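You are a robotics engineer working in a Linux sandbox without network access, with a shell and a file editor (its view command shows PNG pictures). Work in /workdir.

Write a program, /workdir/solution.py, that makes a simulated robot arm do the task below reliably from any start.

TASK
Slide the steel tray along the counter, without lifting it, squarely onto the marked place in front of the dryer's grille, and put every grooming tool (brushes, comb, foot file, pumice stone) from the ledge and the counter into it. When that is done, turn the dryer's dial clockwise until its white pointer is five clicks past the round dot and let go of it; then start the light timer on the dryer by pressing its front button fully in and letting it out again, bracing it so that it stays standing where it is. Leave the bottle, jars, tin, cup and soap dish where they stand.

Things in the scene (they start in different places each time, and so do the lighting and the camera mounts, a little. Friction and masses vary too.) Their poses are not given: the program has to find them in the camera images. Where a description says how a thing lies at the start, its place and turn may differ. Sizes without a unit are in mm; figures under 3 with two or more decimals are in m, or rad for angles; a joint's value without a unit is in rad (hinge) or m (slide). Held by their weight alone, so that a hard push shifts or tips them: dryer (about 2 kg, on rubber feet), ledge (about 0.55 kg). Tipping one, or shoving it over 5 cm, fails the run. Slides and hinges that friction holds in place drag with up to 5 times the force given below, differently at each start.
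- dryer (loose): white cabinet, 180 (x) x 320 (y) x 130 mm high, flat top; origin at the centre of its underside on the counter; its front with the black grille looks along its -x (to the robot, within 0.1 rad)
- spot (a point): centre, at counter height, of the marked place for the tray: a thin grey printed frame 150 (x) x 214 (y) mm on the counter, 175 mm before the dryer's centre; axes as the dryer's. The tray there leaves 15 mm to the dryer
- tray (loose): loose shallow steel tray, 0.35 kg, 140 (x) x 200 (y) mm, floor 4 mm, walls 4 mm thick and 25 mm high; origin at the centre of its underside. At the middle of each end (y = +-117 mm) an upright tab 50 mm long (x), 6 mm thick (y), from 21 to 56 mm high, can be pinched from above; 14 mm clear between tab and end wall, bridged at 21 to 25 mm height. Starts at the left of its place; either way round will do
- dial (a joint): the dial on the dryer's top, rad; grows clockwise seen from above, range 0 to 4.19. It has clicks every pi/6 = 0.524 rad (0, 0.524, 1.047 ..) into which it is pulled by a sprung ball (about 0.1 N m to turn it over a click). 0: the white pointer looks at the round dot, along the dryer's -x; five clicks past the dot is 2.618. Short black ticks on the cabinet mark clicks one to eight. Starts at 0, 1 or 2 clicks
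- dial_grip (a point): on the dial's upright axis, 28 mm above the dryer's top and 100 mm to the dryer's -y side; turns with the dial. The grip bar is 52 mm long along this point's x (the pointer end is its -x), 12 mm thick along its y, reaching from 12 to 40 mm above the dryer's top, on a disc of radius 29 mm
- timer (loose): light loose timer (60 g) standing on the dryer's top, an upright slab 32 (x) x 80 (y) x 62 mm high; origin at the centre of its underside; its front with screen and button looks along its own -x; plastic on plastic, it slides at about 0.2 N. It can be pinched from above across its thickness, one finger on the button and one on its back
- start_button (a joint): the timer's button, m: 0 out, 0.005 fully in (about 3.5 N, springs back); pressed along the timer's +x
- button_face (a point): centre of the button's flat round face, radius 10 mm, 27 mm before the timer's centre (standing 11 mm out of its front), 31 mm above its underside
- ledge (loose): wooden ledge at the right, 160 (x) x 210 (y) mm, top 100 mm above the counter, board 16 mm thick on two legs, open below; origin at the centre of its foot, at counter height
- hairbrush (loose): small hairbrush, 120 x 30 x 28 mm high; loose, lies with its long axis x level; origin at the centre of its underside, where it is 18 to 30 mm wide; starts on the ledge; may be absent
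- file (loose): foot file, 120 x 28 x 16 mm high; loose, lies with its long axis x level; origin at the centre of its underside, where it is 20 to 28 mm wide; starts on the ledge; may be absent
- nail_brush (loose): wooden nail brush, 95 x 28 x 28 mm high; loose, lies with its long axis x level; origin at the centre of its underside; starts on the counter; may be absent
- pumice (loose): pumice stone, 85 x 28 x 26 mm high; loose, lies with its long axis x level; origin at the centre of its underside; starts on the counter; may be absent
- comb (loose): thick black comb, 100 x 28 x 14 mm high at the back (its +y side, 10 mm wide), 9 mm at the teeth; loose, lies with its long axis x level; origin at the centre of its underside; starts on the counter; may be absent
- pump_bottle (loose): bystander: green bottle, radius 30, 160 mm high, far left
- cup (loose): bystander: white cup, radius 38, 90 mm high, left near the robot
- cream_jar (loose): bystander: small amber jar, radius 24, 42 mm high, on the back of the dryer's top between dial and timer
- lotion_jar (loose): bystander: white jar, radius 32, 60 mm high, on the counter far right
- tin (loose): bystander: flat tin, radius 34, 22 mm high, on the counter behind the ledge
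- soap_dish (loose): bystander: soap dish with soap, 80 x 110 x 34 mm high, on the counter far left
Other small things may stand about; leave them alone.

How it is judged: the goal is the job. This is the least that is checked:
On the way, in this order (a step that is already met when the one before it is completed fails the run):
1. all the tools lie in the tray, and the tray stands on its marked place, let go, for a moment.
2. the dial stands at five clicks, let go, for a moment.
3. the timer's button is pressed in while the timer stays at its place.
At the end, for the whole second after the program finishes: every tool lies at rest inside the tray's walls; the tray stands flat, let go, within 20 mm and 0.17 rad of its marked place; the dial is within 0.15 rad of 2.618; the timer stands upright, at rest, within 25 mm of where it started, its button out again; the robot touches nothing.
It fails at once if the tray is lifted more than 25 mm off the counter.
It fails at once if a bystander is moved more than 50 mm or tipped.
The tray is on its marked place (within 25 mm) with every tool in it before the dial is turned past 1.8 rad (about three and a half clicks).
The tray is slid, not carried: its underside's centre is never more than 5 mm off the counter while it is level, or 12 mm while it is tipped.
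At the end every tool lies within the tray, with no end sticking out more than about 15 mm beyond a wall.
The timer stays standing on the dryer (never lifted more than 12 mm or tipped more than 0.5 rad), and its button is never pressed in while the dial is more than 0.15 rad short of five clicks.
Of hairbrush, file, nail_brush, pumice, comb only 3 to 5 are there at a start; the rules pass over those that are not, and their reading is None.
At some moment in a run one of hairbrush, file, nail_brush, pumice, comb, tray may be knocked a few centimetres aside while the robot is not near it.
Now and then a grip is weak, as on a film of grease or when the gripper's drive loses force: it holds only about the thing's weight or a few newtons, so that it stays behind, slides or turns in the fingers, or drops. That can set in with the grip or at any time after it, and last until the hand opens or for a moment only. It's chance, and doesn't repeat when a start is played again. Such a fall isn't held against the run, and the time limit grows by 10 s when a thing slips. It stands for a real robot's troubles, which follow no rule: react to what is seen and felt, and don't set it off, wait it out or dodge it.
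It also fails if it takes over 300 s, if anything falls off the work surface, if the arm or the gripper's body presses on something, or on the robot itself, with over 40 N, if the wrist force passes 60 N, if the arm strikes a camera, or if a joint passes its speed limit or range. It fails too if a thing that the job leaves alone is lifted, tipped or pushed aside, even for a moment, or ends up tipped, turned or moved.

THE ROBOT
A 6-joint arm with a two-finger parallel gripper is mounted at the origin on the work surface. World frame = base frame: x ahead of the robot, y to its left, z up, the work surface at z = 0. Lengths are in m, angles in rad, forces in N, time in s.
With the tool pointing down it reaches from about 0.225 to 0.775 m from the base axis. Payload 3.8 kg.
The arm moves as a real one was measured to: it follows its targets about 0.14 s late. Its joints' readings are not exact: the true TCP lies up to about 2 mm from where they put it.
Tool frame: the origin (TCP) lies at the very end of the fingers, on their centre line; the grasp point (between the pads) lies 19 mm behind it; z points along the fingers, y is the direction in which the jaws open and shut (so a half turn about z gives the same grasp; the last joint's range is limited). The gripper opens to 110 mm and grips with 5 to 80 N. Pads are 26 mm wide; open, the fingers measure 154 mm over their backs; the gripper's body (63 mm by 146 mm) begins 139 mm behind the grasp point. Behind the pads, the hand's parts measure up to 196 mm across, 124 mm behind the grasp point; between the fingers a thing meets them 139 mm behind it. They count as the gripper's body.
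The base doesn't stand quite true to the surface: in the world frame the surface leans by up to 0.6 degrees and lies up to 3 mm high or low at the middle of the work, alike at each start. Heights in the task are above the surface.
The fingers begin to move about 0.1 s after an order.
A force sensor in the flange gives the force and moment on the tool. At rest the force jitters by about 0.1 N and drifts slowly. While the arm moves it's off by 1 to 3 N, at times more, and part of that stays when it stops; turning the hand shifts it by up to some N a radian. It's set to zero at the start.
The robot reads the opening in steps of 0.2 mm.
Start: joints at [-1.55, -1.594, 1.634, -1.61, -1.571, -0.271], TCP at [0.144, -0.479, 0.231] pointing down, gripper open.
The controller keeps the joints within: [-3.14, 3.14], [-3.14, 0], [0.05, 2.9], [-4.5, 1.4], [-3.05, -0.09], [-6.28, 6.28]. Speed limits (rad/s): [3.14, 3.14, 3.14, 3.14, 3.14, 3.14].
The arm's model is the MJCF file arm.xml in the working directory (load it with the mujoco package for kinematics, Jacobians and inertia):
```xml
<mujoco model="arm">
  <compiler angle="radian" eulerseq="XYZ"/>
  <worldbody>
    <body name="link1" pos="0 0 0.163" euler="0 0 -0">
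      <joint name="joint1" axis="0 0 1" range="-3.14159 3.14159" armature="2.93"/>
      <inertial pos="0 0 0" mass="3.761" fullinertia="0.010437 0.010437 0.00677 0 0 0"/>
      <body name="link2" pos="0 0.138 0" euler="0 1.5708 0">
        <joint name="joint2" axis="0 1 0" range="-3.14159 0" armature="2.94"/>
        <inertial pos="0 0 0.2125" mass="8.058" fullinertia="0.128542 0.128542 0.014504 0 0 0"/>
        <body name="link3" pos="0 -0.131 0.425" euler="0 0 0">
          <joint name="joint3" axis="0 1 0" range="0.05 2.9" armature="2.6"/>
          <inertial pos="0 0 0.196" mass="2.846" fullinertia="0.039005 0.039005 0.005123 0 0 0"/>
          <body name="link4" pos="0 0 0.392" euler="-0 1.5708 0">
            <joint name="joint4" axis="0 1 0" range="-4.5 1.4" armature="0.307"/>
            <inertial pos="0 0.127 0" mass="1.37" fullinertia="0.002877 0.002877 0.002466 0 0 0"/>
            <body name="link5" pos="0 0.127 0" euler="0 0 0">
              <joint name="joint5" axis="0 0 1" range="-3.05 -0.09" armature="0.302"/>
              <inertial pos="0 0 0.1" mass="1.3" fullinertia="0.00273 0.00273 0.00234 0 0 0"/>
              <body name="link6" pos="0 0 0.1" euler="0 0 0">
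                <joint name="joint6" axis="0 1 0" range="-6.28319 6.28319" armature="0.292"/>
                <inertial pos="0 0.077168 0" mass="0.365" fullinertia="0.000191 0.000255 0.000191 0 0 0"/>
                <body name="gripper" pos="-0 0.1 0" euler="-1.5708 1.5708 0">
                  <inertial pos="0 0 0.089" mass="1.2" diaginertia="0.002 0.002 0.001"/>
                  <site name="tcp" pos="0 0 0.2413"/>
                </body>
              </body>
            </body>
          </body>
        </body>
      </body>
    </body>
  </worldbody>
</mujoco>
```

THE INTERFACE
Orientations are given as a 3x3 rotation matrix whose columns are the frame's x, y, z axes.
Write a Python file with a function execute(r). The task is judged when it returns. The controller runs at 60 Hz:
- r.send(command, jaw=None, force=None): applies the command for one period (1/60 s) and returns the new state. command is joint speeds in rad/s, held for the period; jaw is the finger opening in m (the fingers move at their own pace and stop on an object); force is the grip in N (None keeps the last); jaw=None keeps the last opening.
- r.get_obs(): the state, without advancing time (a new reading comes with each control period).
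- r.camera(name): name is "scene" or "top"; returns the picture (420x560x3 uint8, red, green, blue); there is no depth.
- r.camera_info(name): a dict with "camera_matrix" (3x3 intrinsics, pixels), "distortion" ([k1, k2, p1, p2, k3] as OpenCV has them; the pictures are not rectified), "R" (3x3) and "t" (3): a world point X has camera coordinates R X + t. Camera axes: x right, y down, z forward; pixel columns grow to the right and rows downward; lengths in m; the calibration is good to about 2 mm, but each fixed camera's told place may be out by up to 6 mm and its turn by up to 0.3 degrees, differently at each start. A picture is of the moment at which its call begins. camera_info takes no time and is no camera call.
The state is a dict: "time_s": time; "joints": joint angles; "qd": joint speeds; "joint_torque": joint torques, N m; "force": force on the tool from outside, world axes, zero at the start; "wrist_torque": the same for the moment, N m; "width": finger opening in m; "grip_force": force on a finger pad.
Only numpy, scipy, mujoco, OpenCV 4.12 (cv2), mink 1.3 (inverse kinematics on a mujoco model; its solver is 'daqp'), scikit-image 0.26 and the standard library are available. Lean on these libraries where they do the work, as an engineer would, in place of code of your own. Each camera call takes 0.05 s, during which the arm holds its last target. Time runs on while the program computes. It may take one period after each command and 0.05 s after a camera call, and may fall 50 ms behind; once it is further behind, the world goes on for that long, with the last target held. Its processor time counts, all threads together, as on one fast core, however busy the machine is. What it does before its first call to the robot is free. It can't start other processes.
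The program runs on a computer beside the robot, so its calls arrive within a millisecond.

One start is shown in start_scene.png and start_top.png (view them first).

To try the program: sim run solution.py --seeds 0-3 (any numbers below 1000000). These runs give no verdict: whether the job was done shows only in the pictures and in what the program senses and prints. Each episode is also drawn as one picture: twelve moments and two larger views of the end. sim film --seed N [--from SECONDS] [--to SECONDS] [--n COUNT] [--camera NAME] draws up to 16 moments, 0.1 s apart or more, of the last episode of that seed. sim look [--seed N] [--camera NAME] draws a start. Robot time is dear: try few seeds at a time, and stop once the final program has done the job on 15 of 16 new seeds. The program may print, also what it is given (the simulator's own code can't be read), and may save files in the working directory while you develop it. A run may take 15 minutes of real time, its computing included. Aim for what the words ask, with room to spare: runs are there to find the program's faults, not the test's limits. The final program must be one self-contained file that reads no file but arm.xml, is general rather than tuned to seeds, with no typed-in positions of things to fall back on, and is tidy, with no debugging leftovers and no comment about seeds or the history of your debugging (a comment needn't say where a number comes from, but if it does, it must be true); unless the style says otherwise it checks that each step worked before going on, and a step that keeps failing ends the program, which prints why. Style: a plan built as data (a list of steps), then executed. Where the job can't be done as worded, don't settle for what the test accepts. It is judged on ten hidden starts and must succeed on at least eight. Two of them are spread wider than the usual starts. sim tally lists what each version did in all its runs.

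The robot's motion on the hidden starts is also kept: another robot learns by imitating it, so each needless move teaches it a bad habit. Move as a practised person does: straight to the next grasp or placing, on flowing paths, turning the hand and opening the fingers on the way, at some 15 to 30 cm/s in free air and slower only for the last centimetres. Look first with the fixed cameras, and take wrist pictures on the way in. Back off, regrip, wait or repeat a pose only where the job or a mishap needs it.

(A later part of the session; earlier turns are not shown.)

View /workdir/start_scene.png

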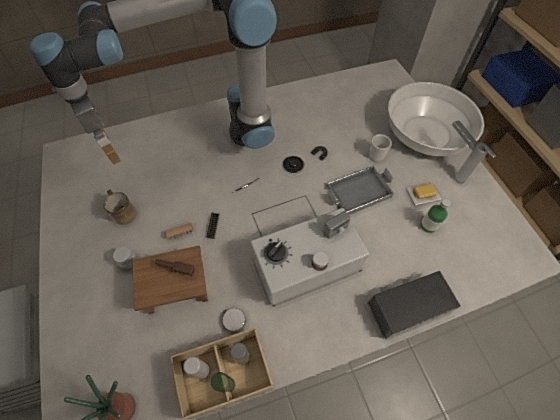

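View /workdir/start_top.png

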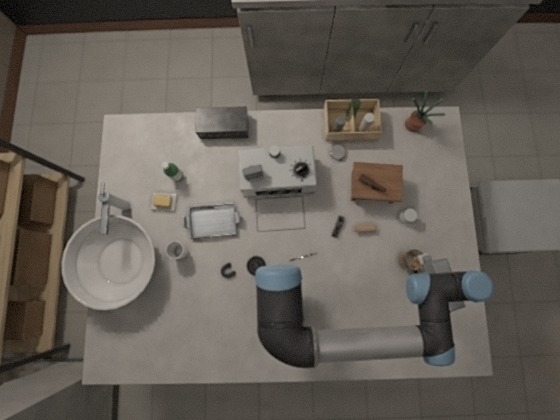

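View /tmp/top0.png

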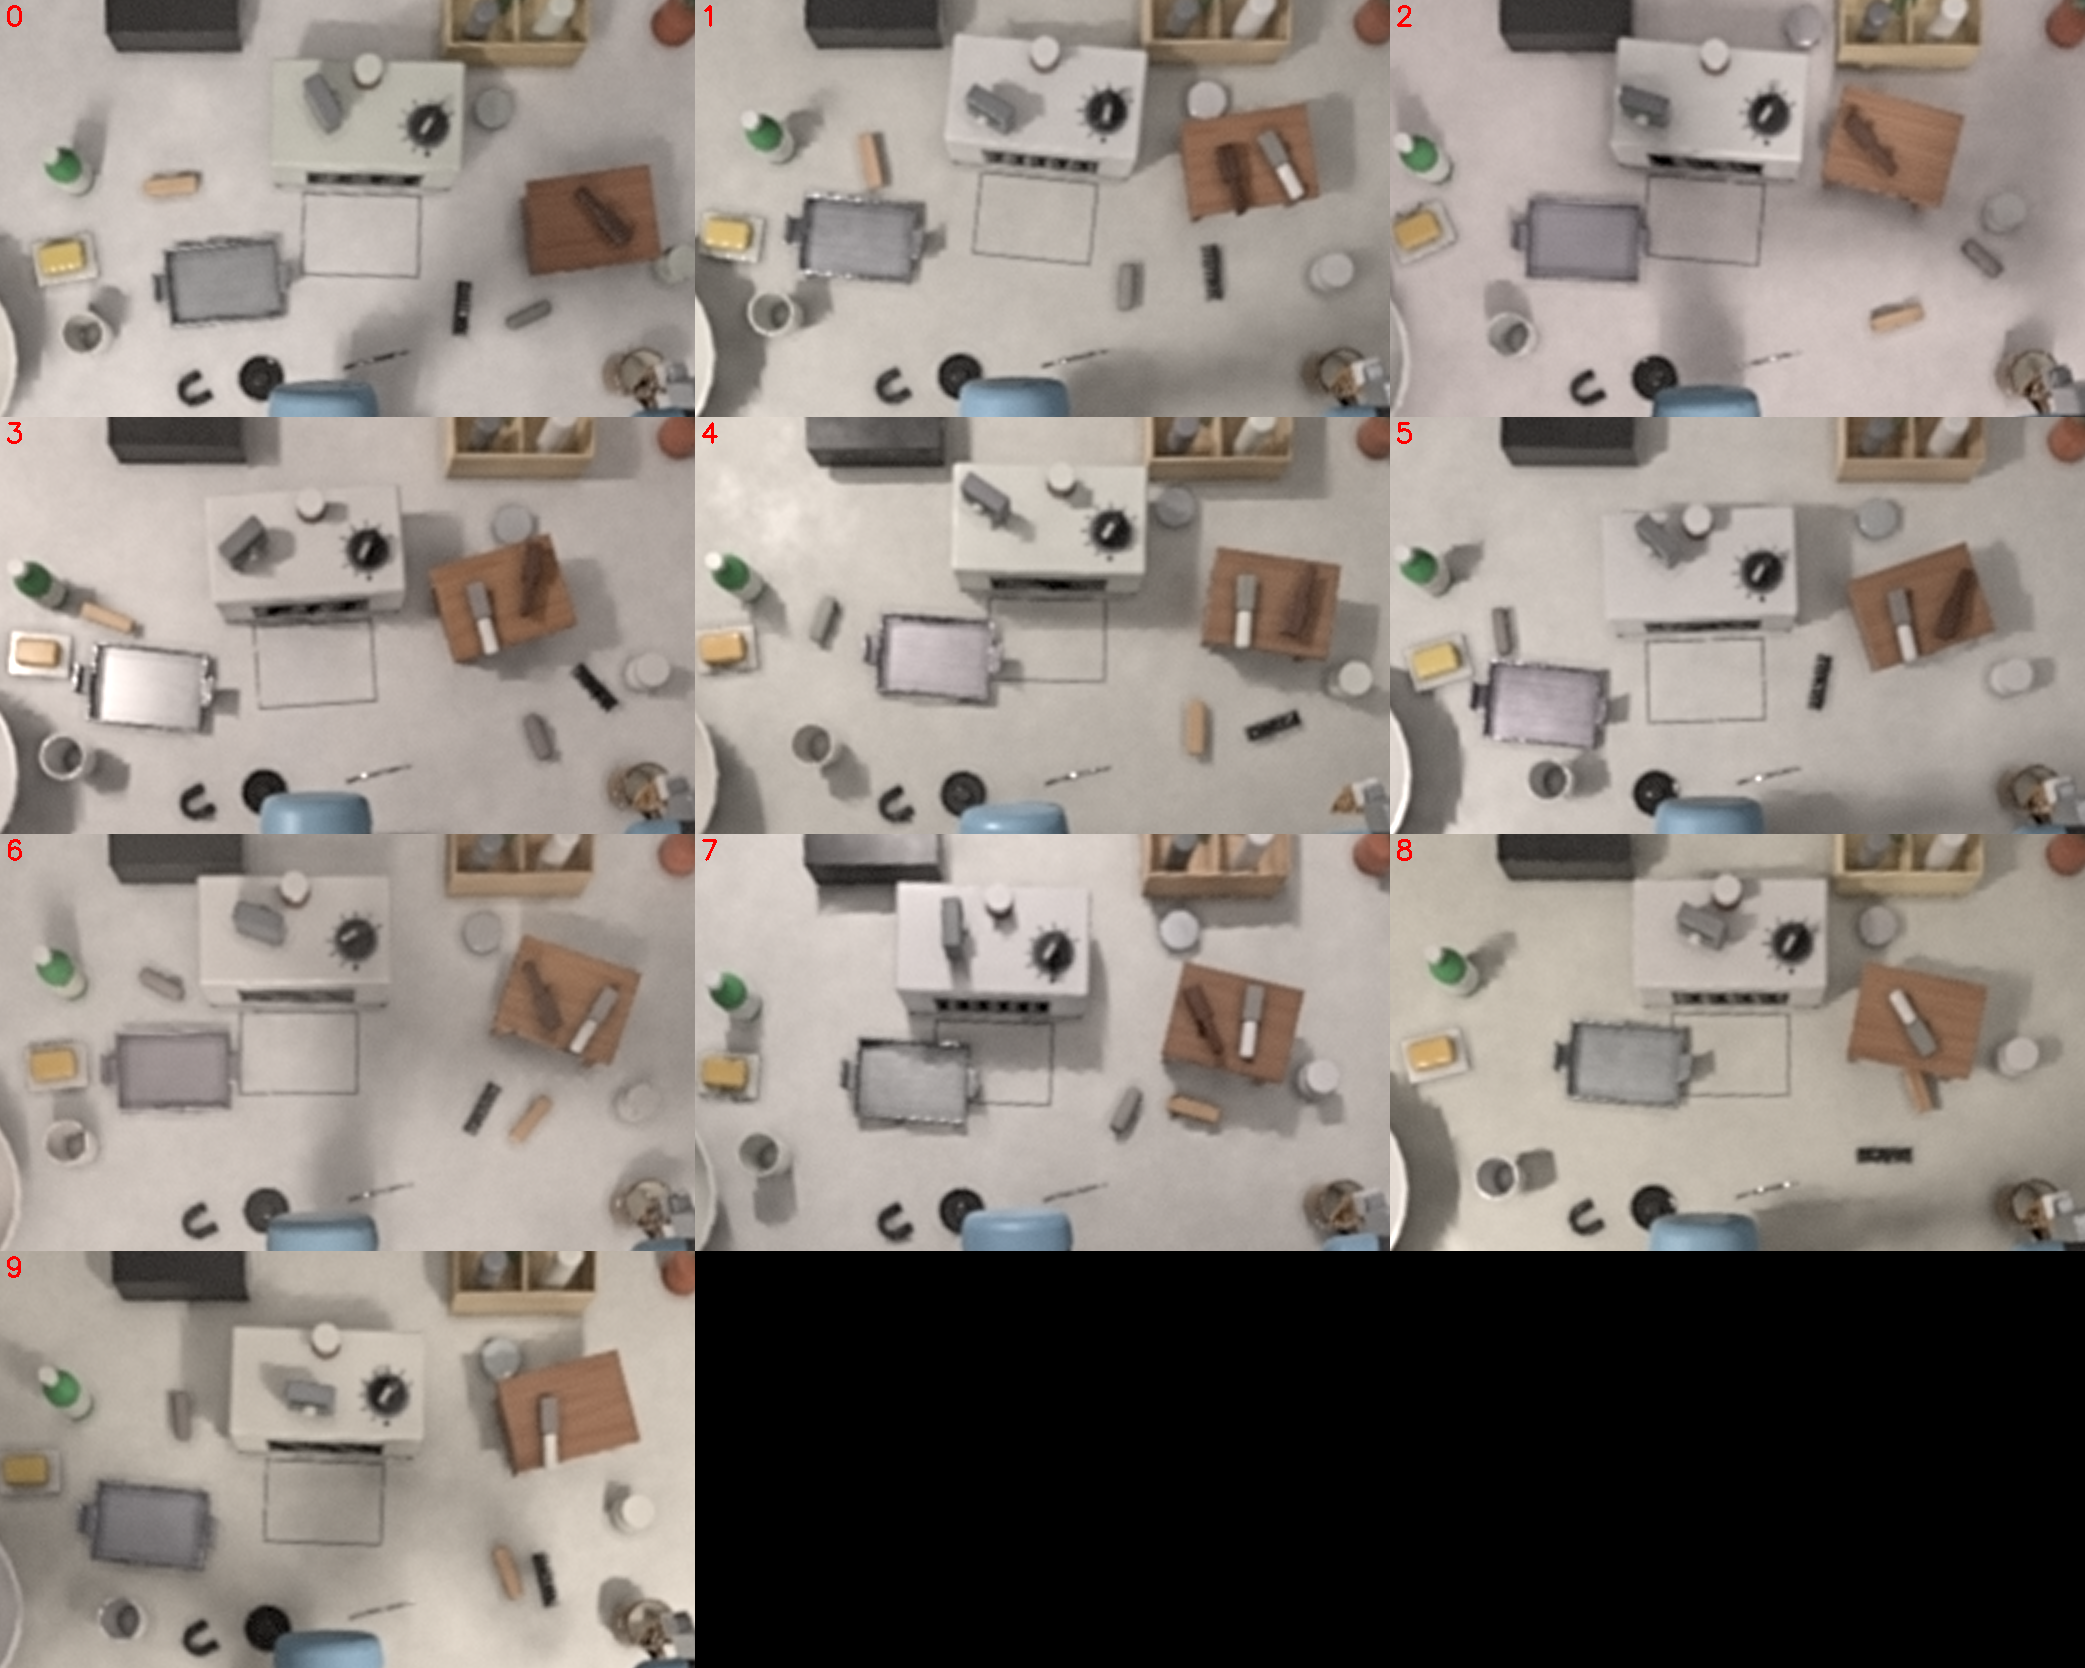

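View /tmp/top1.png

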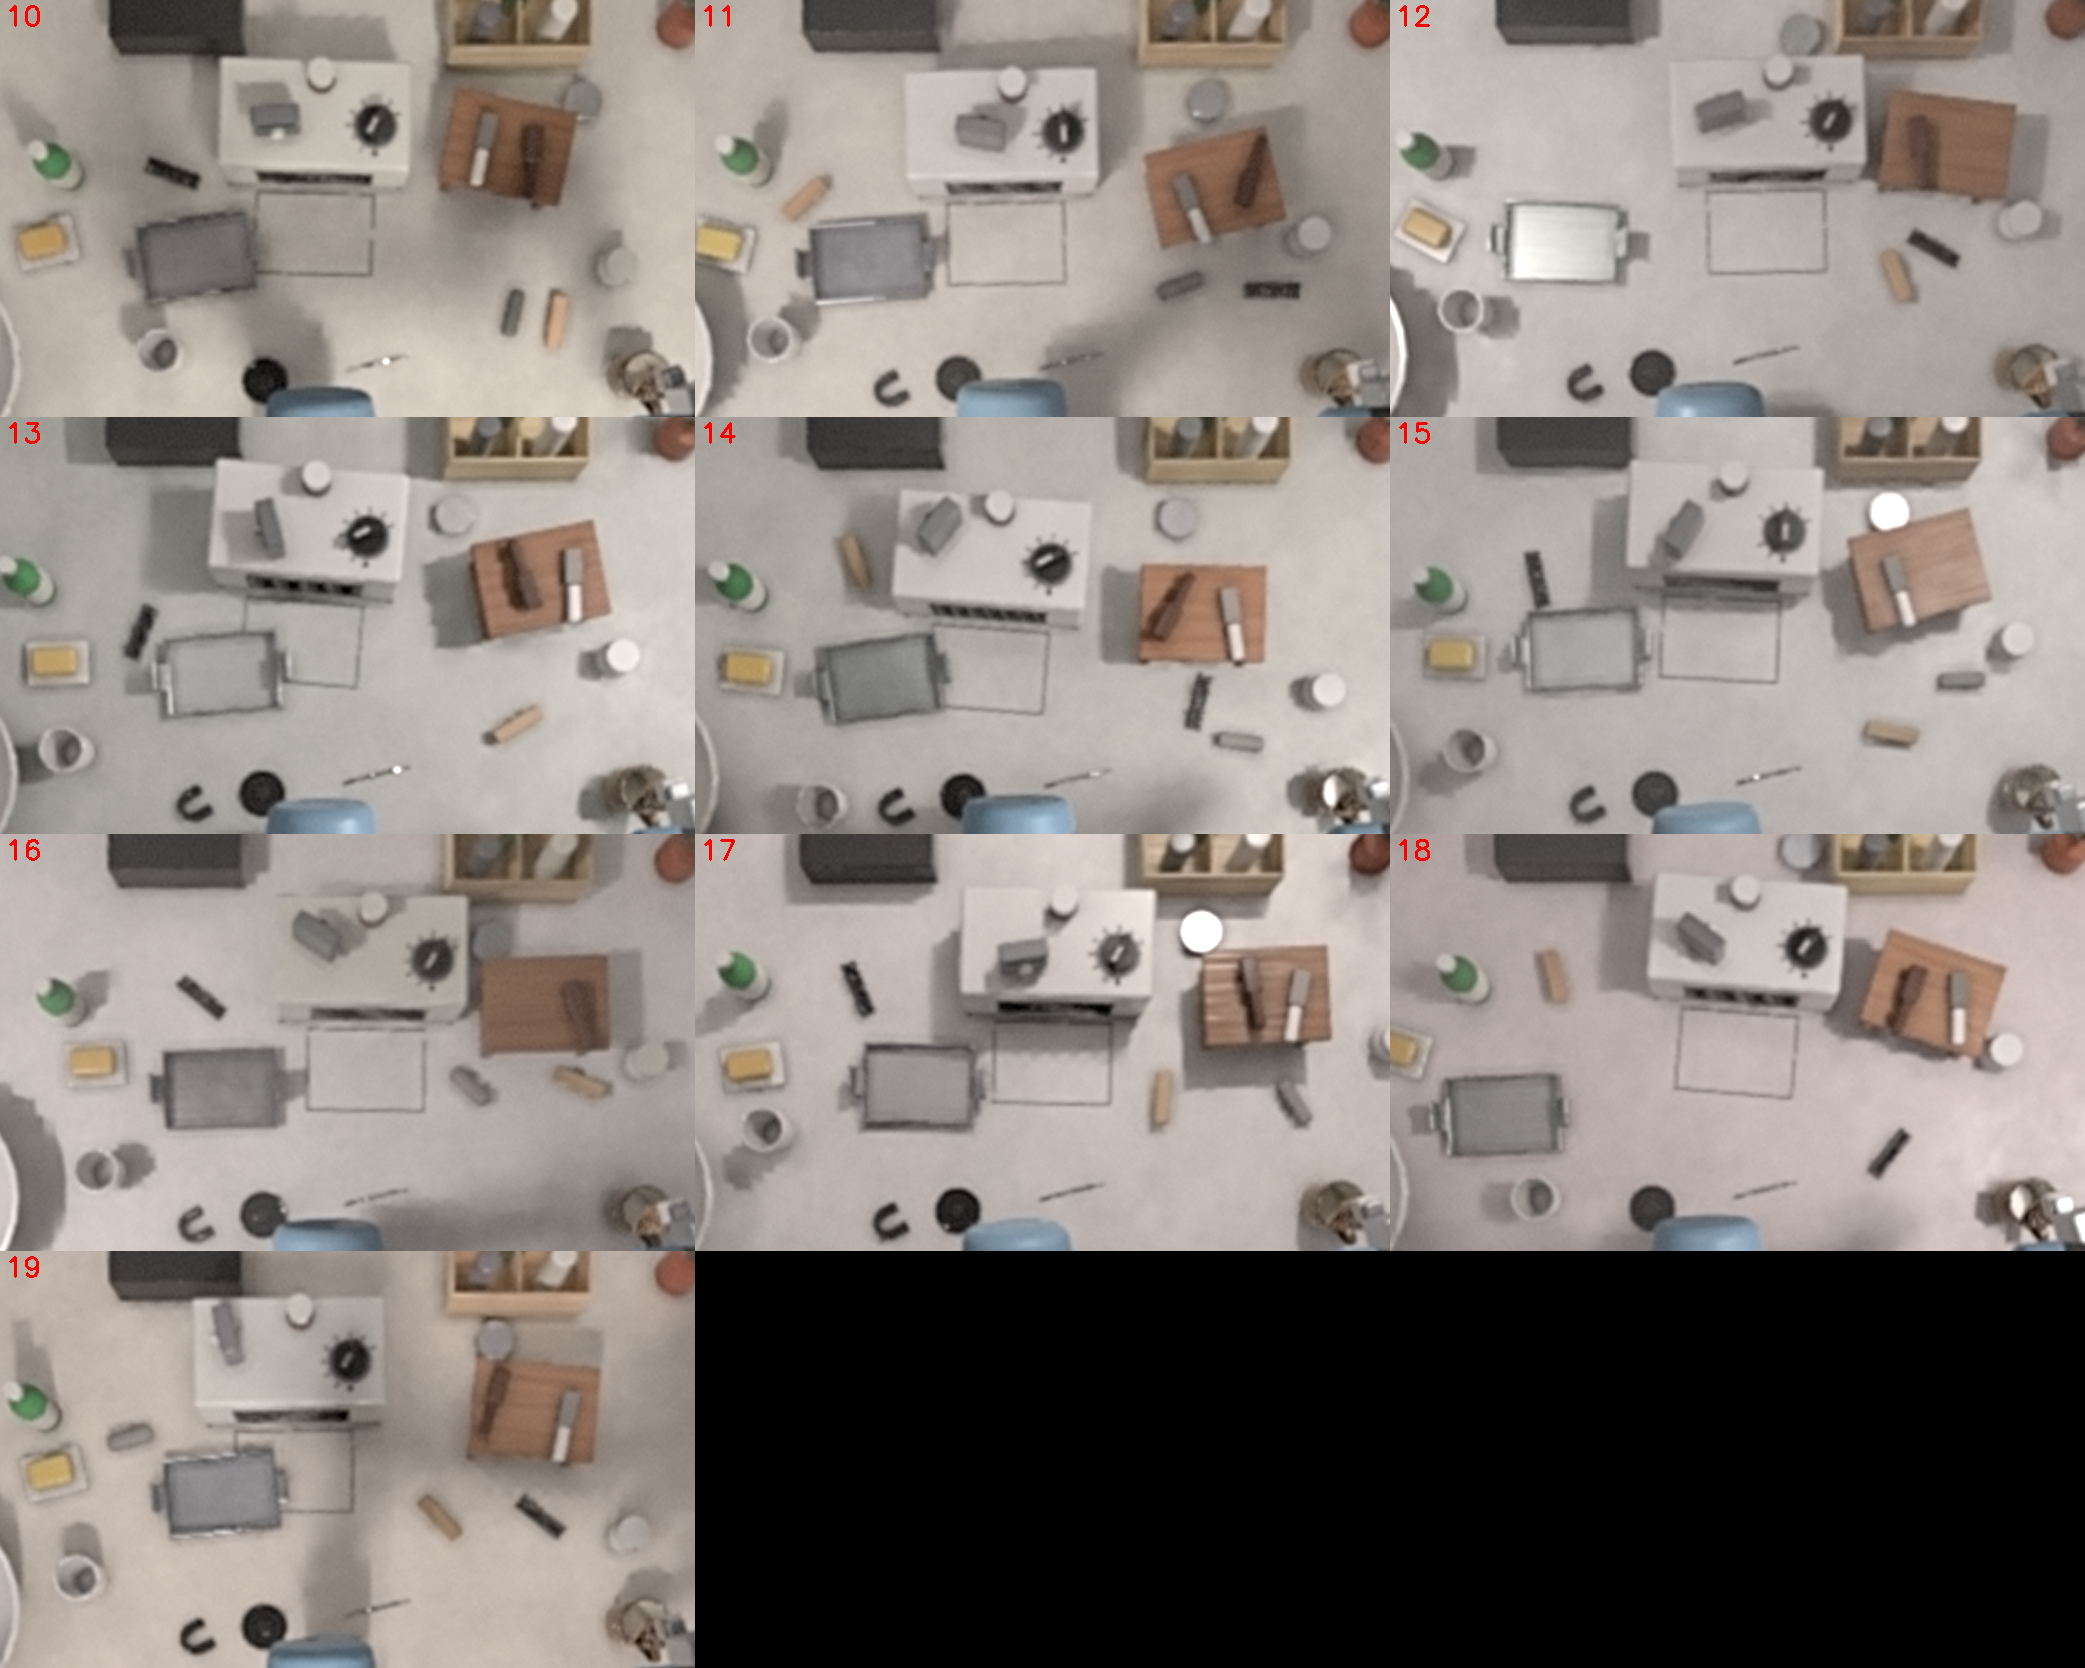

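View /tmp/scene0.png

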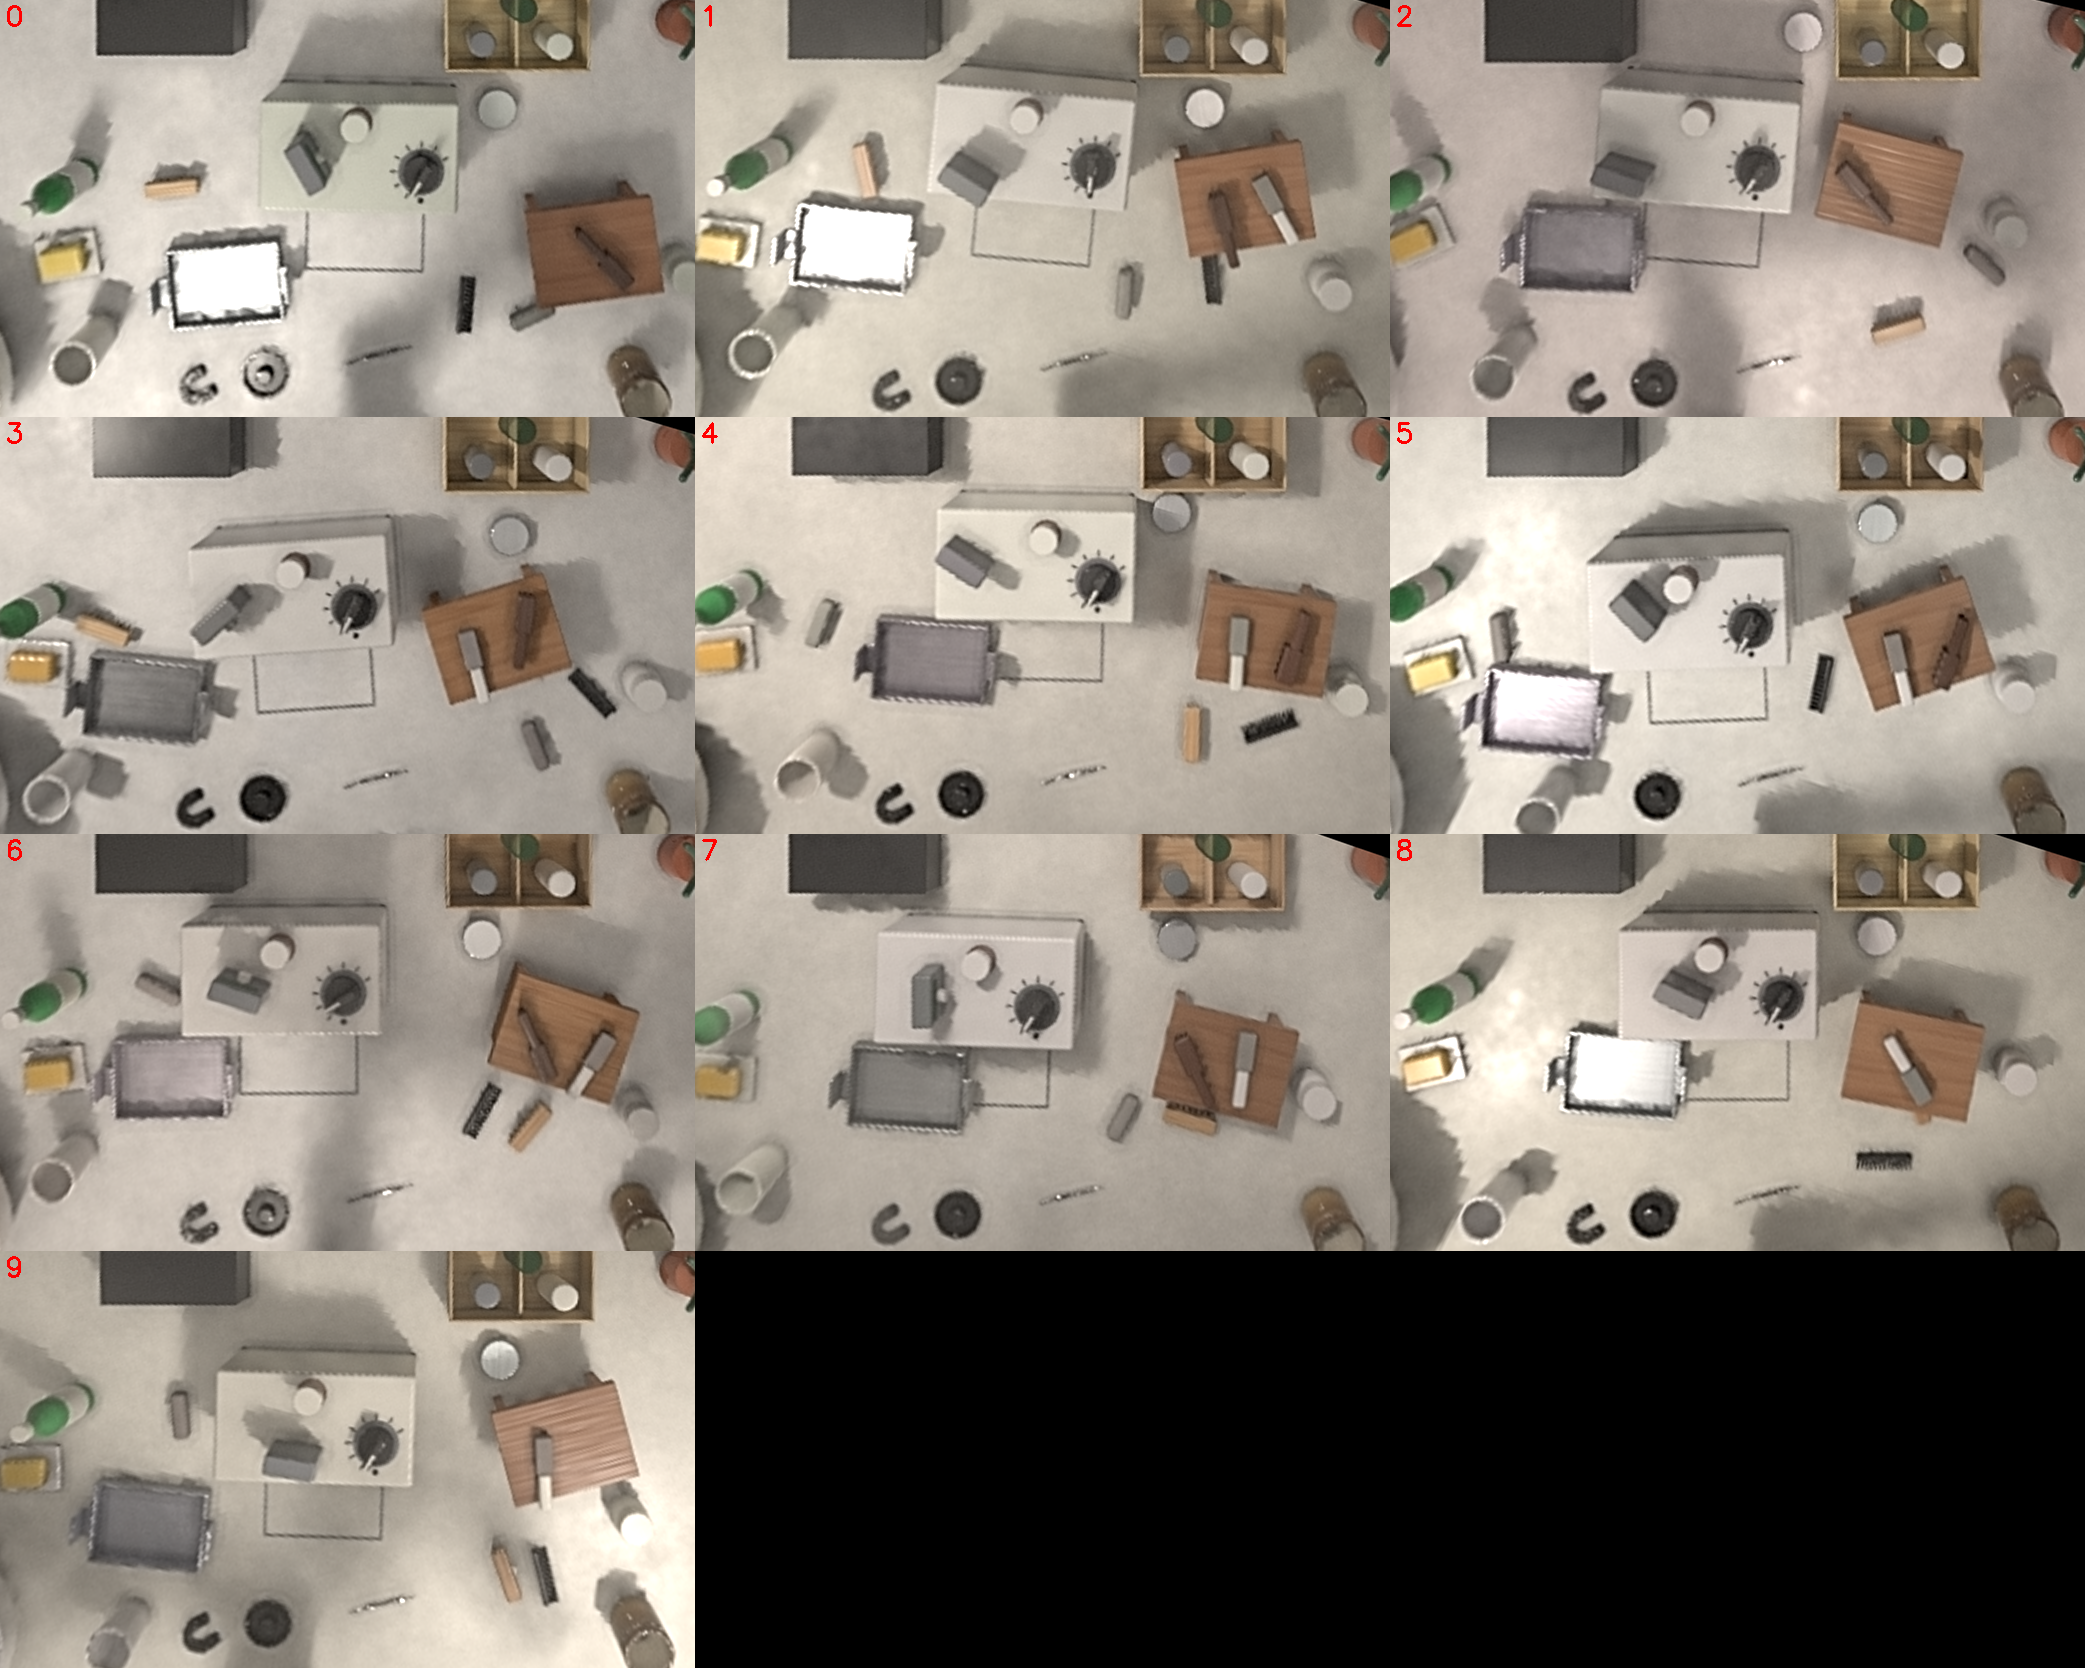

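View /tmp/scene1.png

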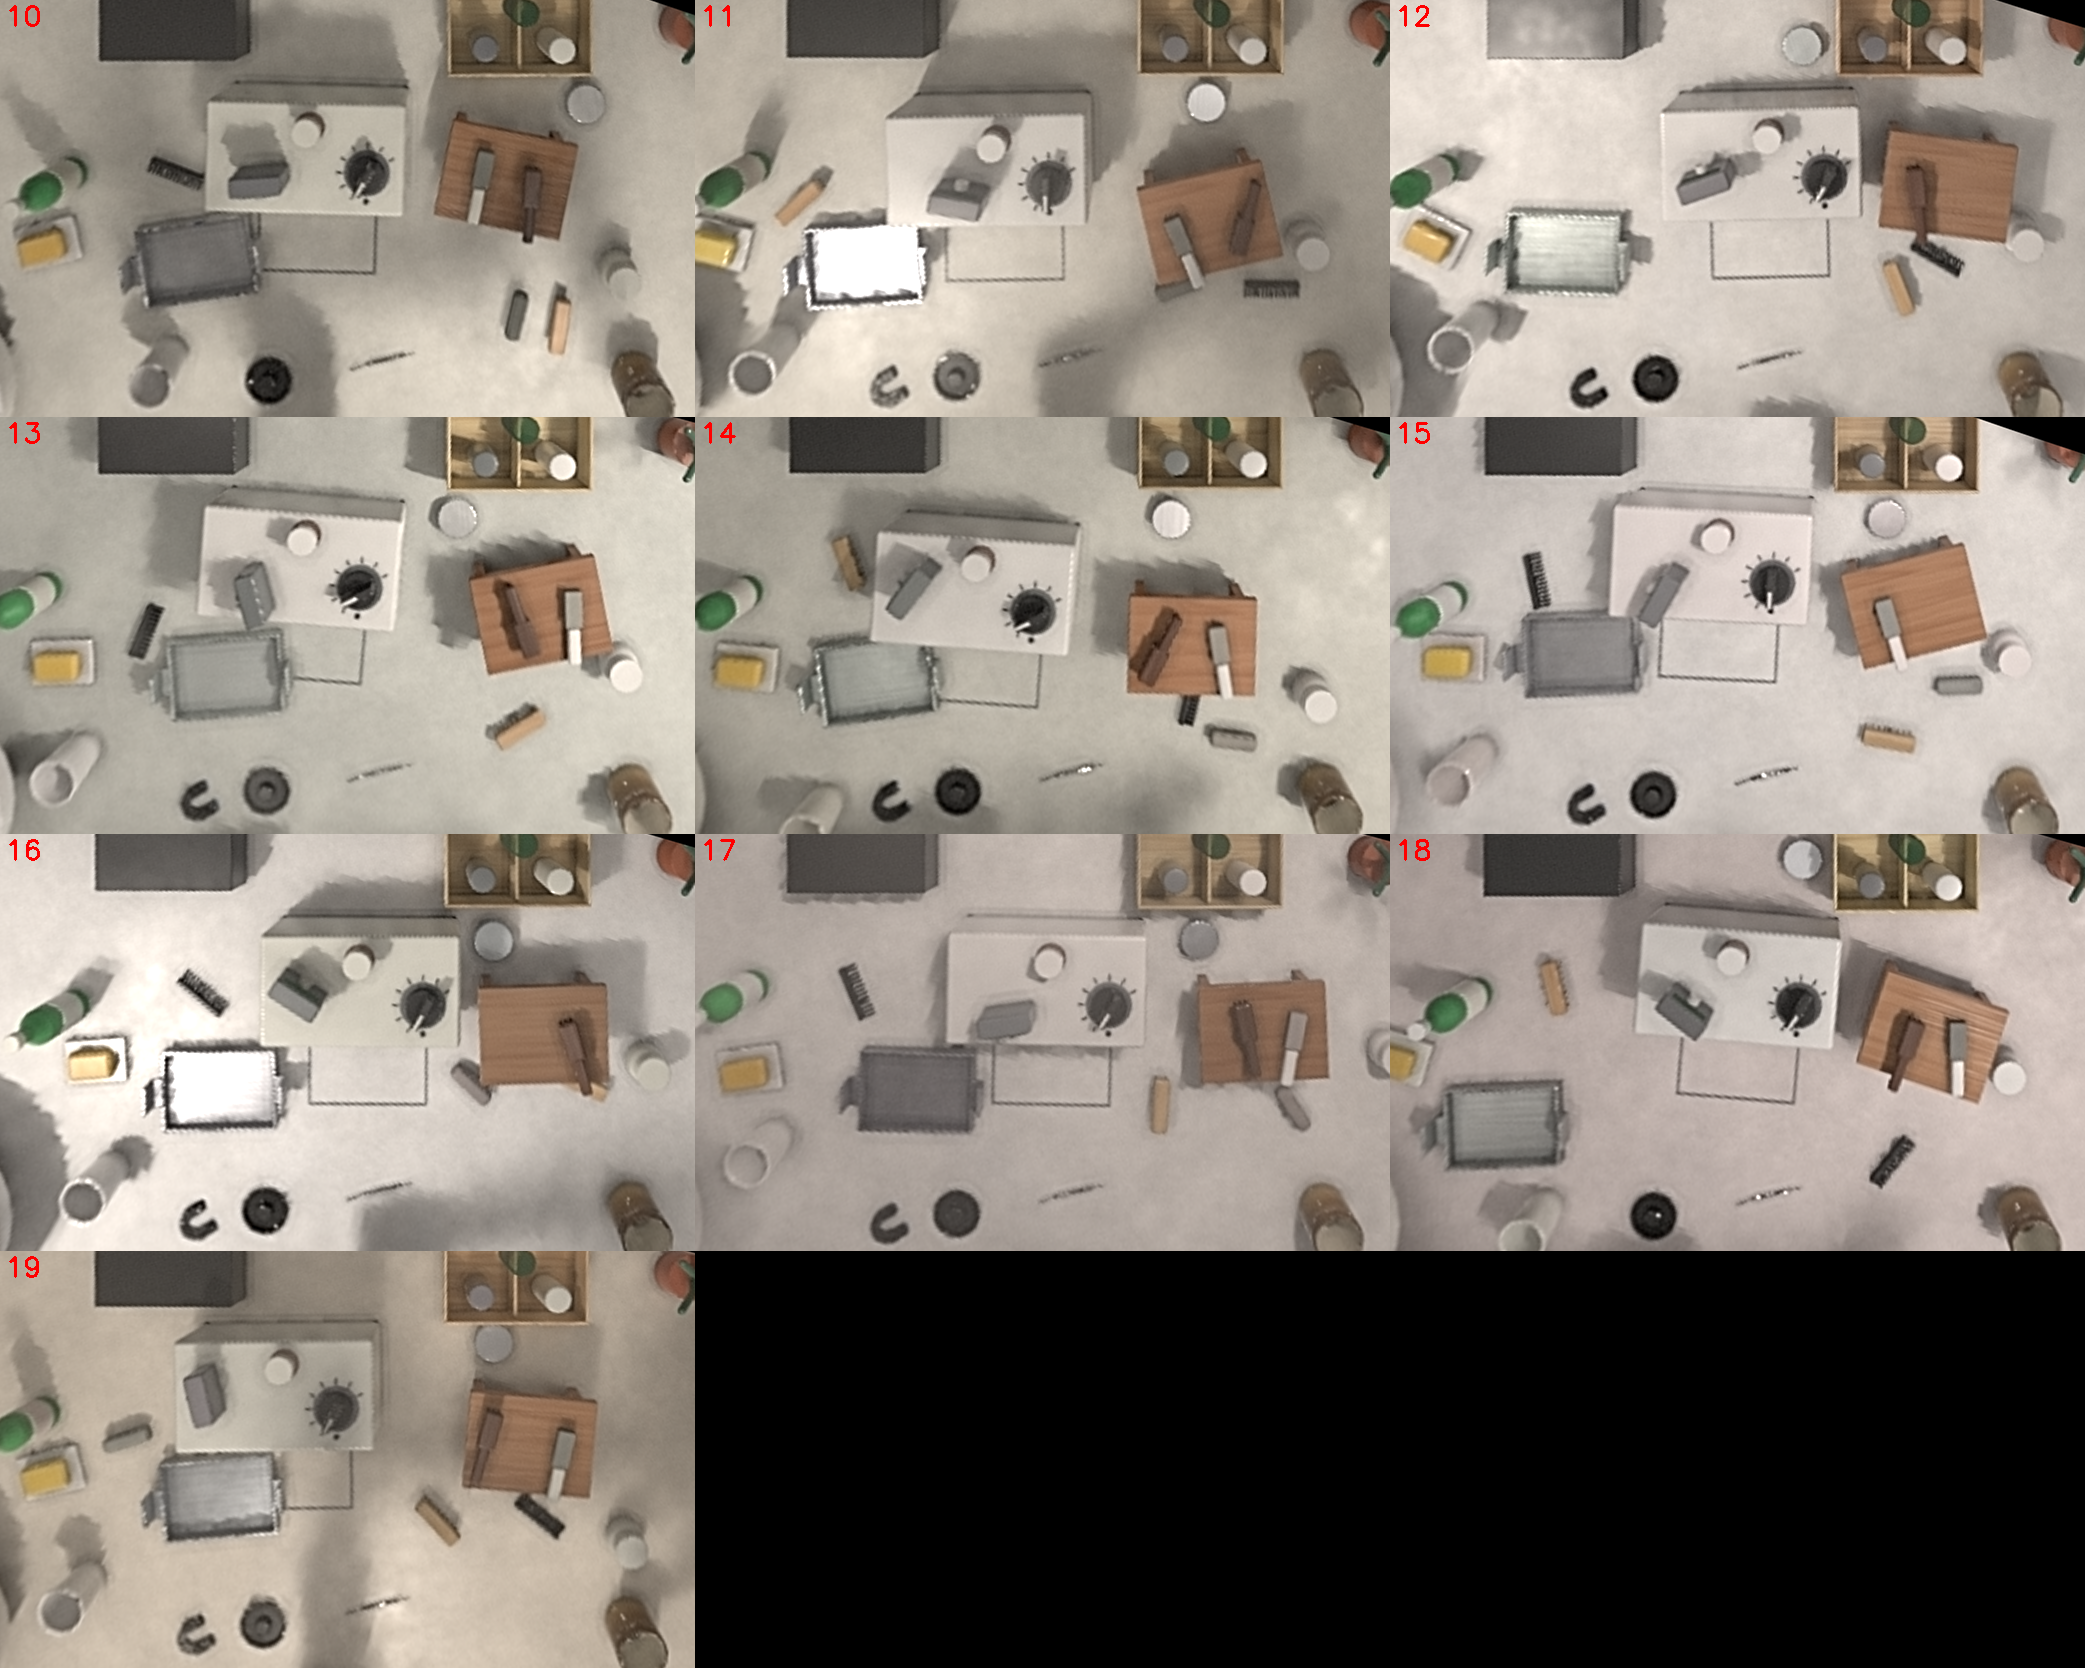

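```bash
cd /workdir; cat > dev/explore.py <<'E'
import numpy as np, pickle, mujoco
from scipy.spatial.transform import Rotation as Ro, Slerp
m=mujoco.MjModel.from_xml_path('arm.xml'); d=mujoco.MjData(m)
def fk(q):
    d.qpos[:]=q; mujoco.mj_kinematics(m,d); mujoco.mj_comPos(m,d); return d.site_xpos[0].copy(), d.site_xmat[0].reshape(3,3).copy()
def ik(q,p,R):
    q=q.copy()
    for _ in range(3):
        p0,R0=fk(q); J=np.zeros((6,6)); mujoco.mj_jacSite(m,d,J[:3],J[3:],0)
        q+=np.linalg.solve(J,np.r_[p-p0,Ro.from_matrix(R@R0.T).as_rotvec()])
    return q
def down(a): return np.array([[np.cos(a),np.sin(a),0],[np.sin(a),-np.cos(a),0],[0,0,-1]])
def execute(r):
    S={'q':r.get_obs()['joints'].copy()}; log=[]; pics=[]
    print(fk(S['q']))
    def step(p,R,**k):
        q=ik(S['q'],p,R); o=r.send((q-S['q'])*60,**k); S['q']=q; log.append((q,o)); return o
    def wait(t,**k):
        p,R=fk(S['q'])
        for _ in range(int(t*60)): o=step(p,R,**k)
        return o
    def move(p,R,T=None,**k):
        p0,R0=fk(S['q']); sl=Slerp([0,1],Ro.from_matrix([R0,R])); p=np.array(p)
        T=T or max(.6,np.linalg.norm(p-p0)/.2,Ro.from_matrix(R@R0.T).magnitude()/1.0); n=int(T*60)
        for i in range(1,n+1):
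            s=i/n; s=s**3*(10-15*s+6*s*s); step(p0+(p-p0)*s,sl(s).as_matrix(),**k)
    def snap():
        wait(.4); pics.append(dict(obs=r.get_obs(),**{c:[r.camera(c) for _ in range(2)] for c in('scene','top')}))
    snap()
    R0=fk(S['q'])[1]; a0=np.arctan2(R0[1,0],R0[0,0])
    move([.35,-.3,.35],down(a0))
    move([.62,-.12,.55],down(a0)); snap()
    Rh=Ro.from_euler('y',-1.9).as_matrix()@down(a0)
    move([.86,-.16,.74],Rh); snap(); wait(1,jaw=.03); snap()
    move([.86,-.16,.74],Rh@Ro.from_euler('z',np.pi/2).as_matrix()); snap(); wait(.8,jaw=.11); snap()
    move([.62,-.12,.55],down(a0),jaw=.0)
    move([.4,-.1,.3],down(a0))
    for xy in [(.3,-.42),(.32,-.16),(.47,-.04),(.29,.3),(.66,.33)]:
        move([*fk(S['q'])[0][:2],.22],down(a0)); move([*xy,.22],down(a0)); move([*xy,.012],down(a0)); snap()
        f0=wait(.1)['force']; p=fk(S['q'])[0]; hit=None
        for i in range(200):
            p[2]-=.008/60; o=step(p,down(a0))
            if o['force'][2]-f0[2]>3: hit=fk(o['joints'])[0]; break
        o=wait(.4); print(xy,hit,p,fk(o['joints'])[0],o['force']-f0,o['time_s'])
    move([*xy,.2],down(a0))
    pickle.dump(dict(log=log,pics=pics,info={c:r.camera_info(c) for c in('scene','top')}),open('/workdir/dev/explore.pkl','wb'))
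E
sim run dev/explore.py --seeds 0 --film; ls pics
```

```text
seed 0: stopped at 7.67 s: the program stopped with an error, or used up its computing time (7.67 s)
  peaks (forces smoothed over 0.04 s; joint_speed as a share of its limit): {'wrist_N': 31.13, 'joint_speed': 0.87}
  printed:
    Traceback (most recent call last):
      File "/workdir/dev/explore.py", line 34, in execute
        move([.86,-.16,.74],Rh); snap(); wait(1,jaw=.03); snap()
        ~~~~^^^^^^^^^^^^^^^^^^^
      File "/workdir/dev/explore.py", line 26, in move
        s=i/n; s=s**3*(10-15*s+6*s*s); step(p0+(p-p0)*s,sl(s).as_matrix(),**k)
                                       ~~~~^^^^^^^^^^^^^^^^^^^^^^^^^^^^^^^^^^^
      File "/workdir/dev/explore.py", line 17, in step
        q=ik(S['q'],p,R); o=r.send((q-S['q'])*60,**k); S['q']=q; log.append((q,o)); return o
                            ~~~~~~^^^^^^^^^^^^^^^^^^^
    ValueError: expected 6 finite numbers
    (array([ 0.14384209, -0.47886083,  0.23109935]), array([[-2.87673395e-01,  9.57728572e-01, -2.29767648e-07],
           [ 9.57728572e-01,  2.87673395e-01,  4.65385001e-06],
           [ 4.52322316e-06,  1.11873379e-06, -1.00000000e+00]]))
seed 0 drawn, picture: /workdir/pics/film_21_0.png
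1 run
film_21_0.png
look_1.png
look_2.png
```

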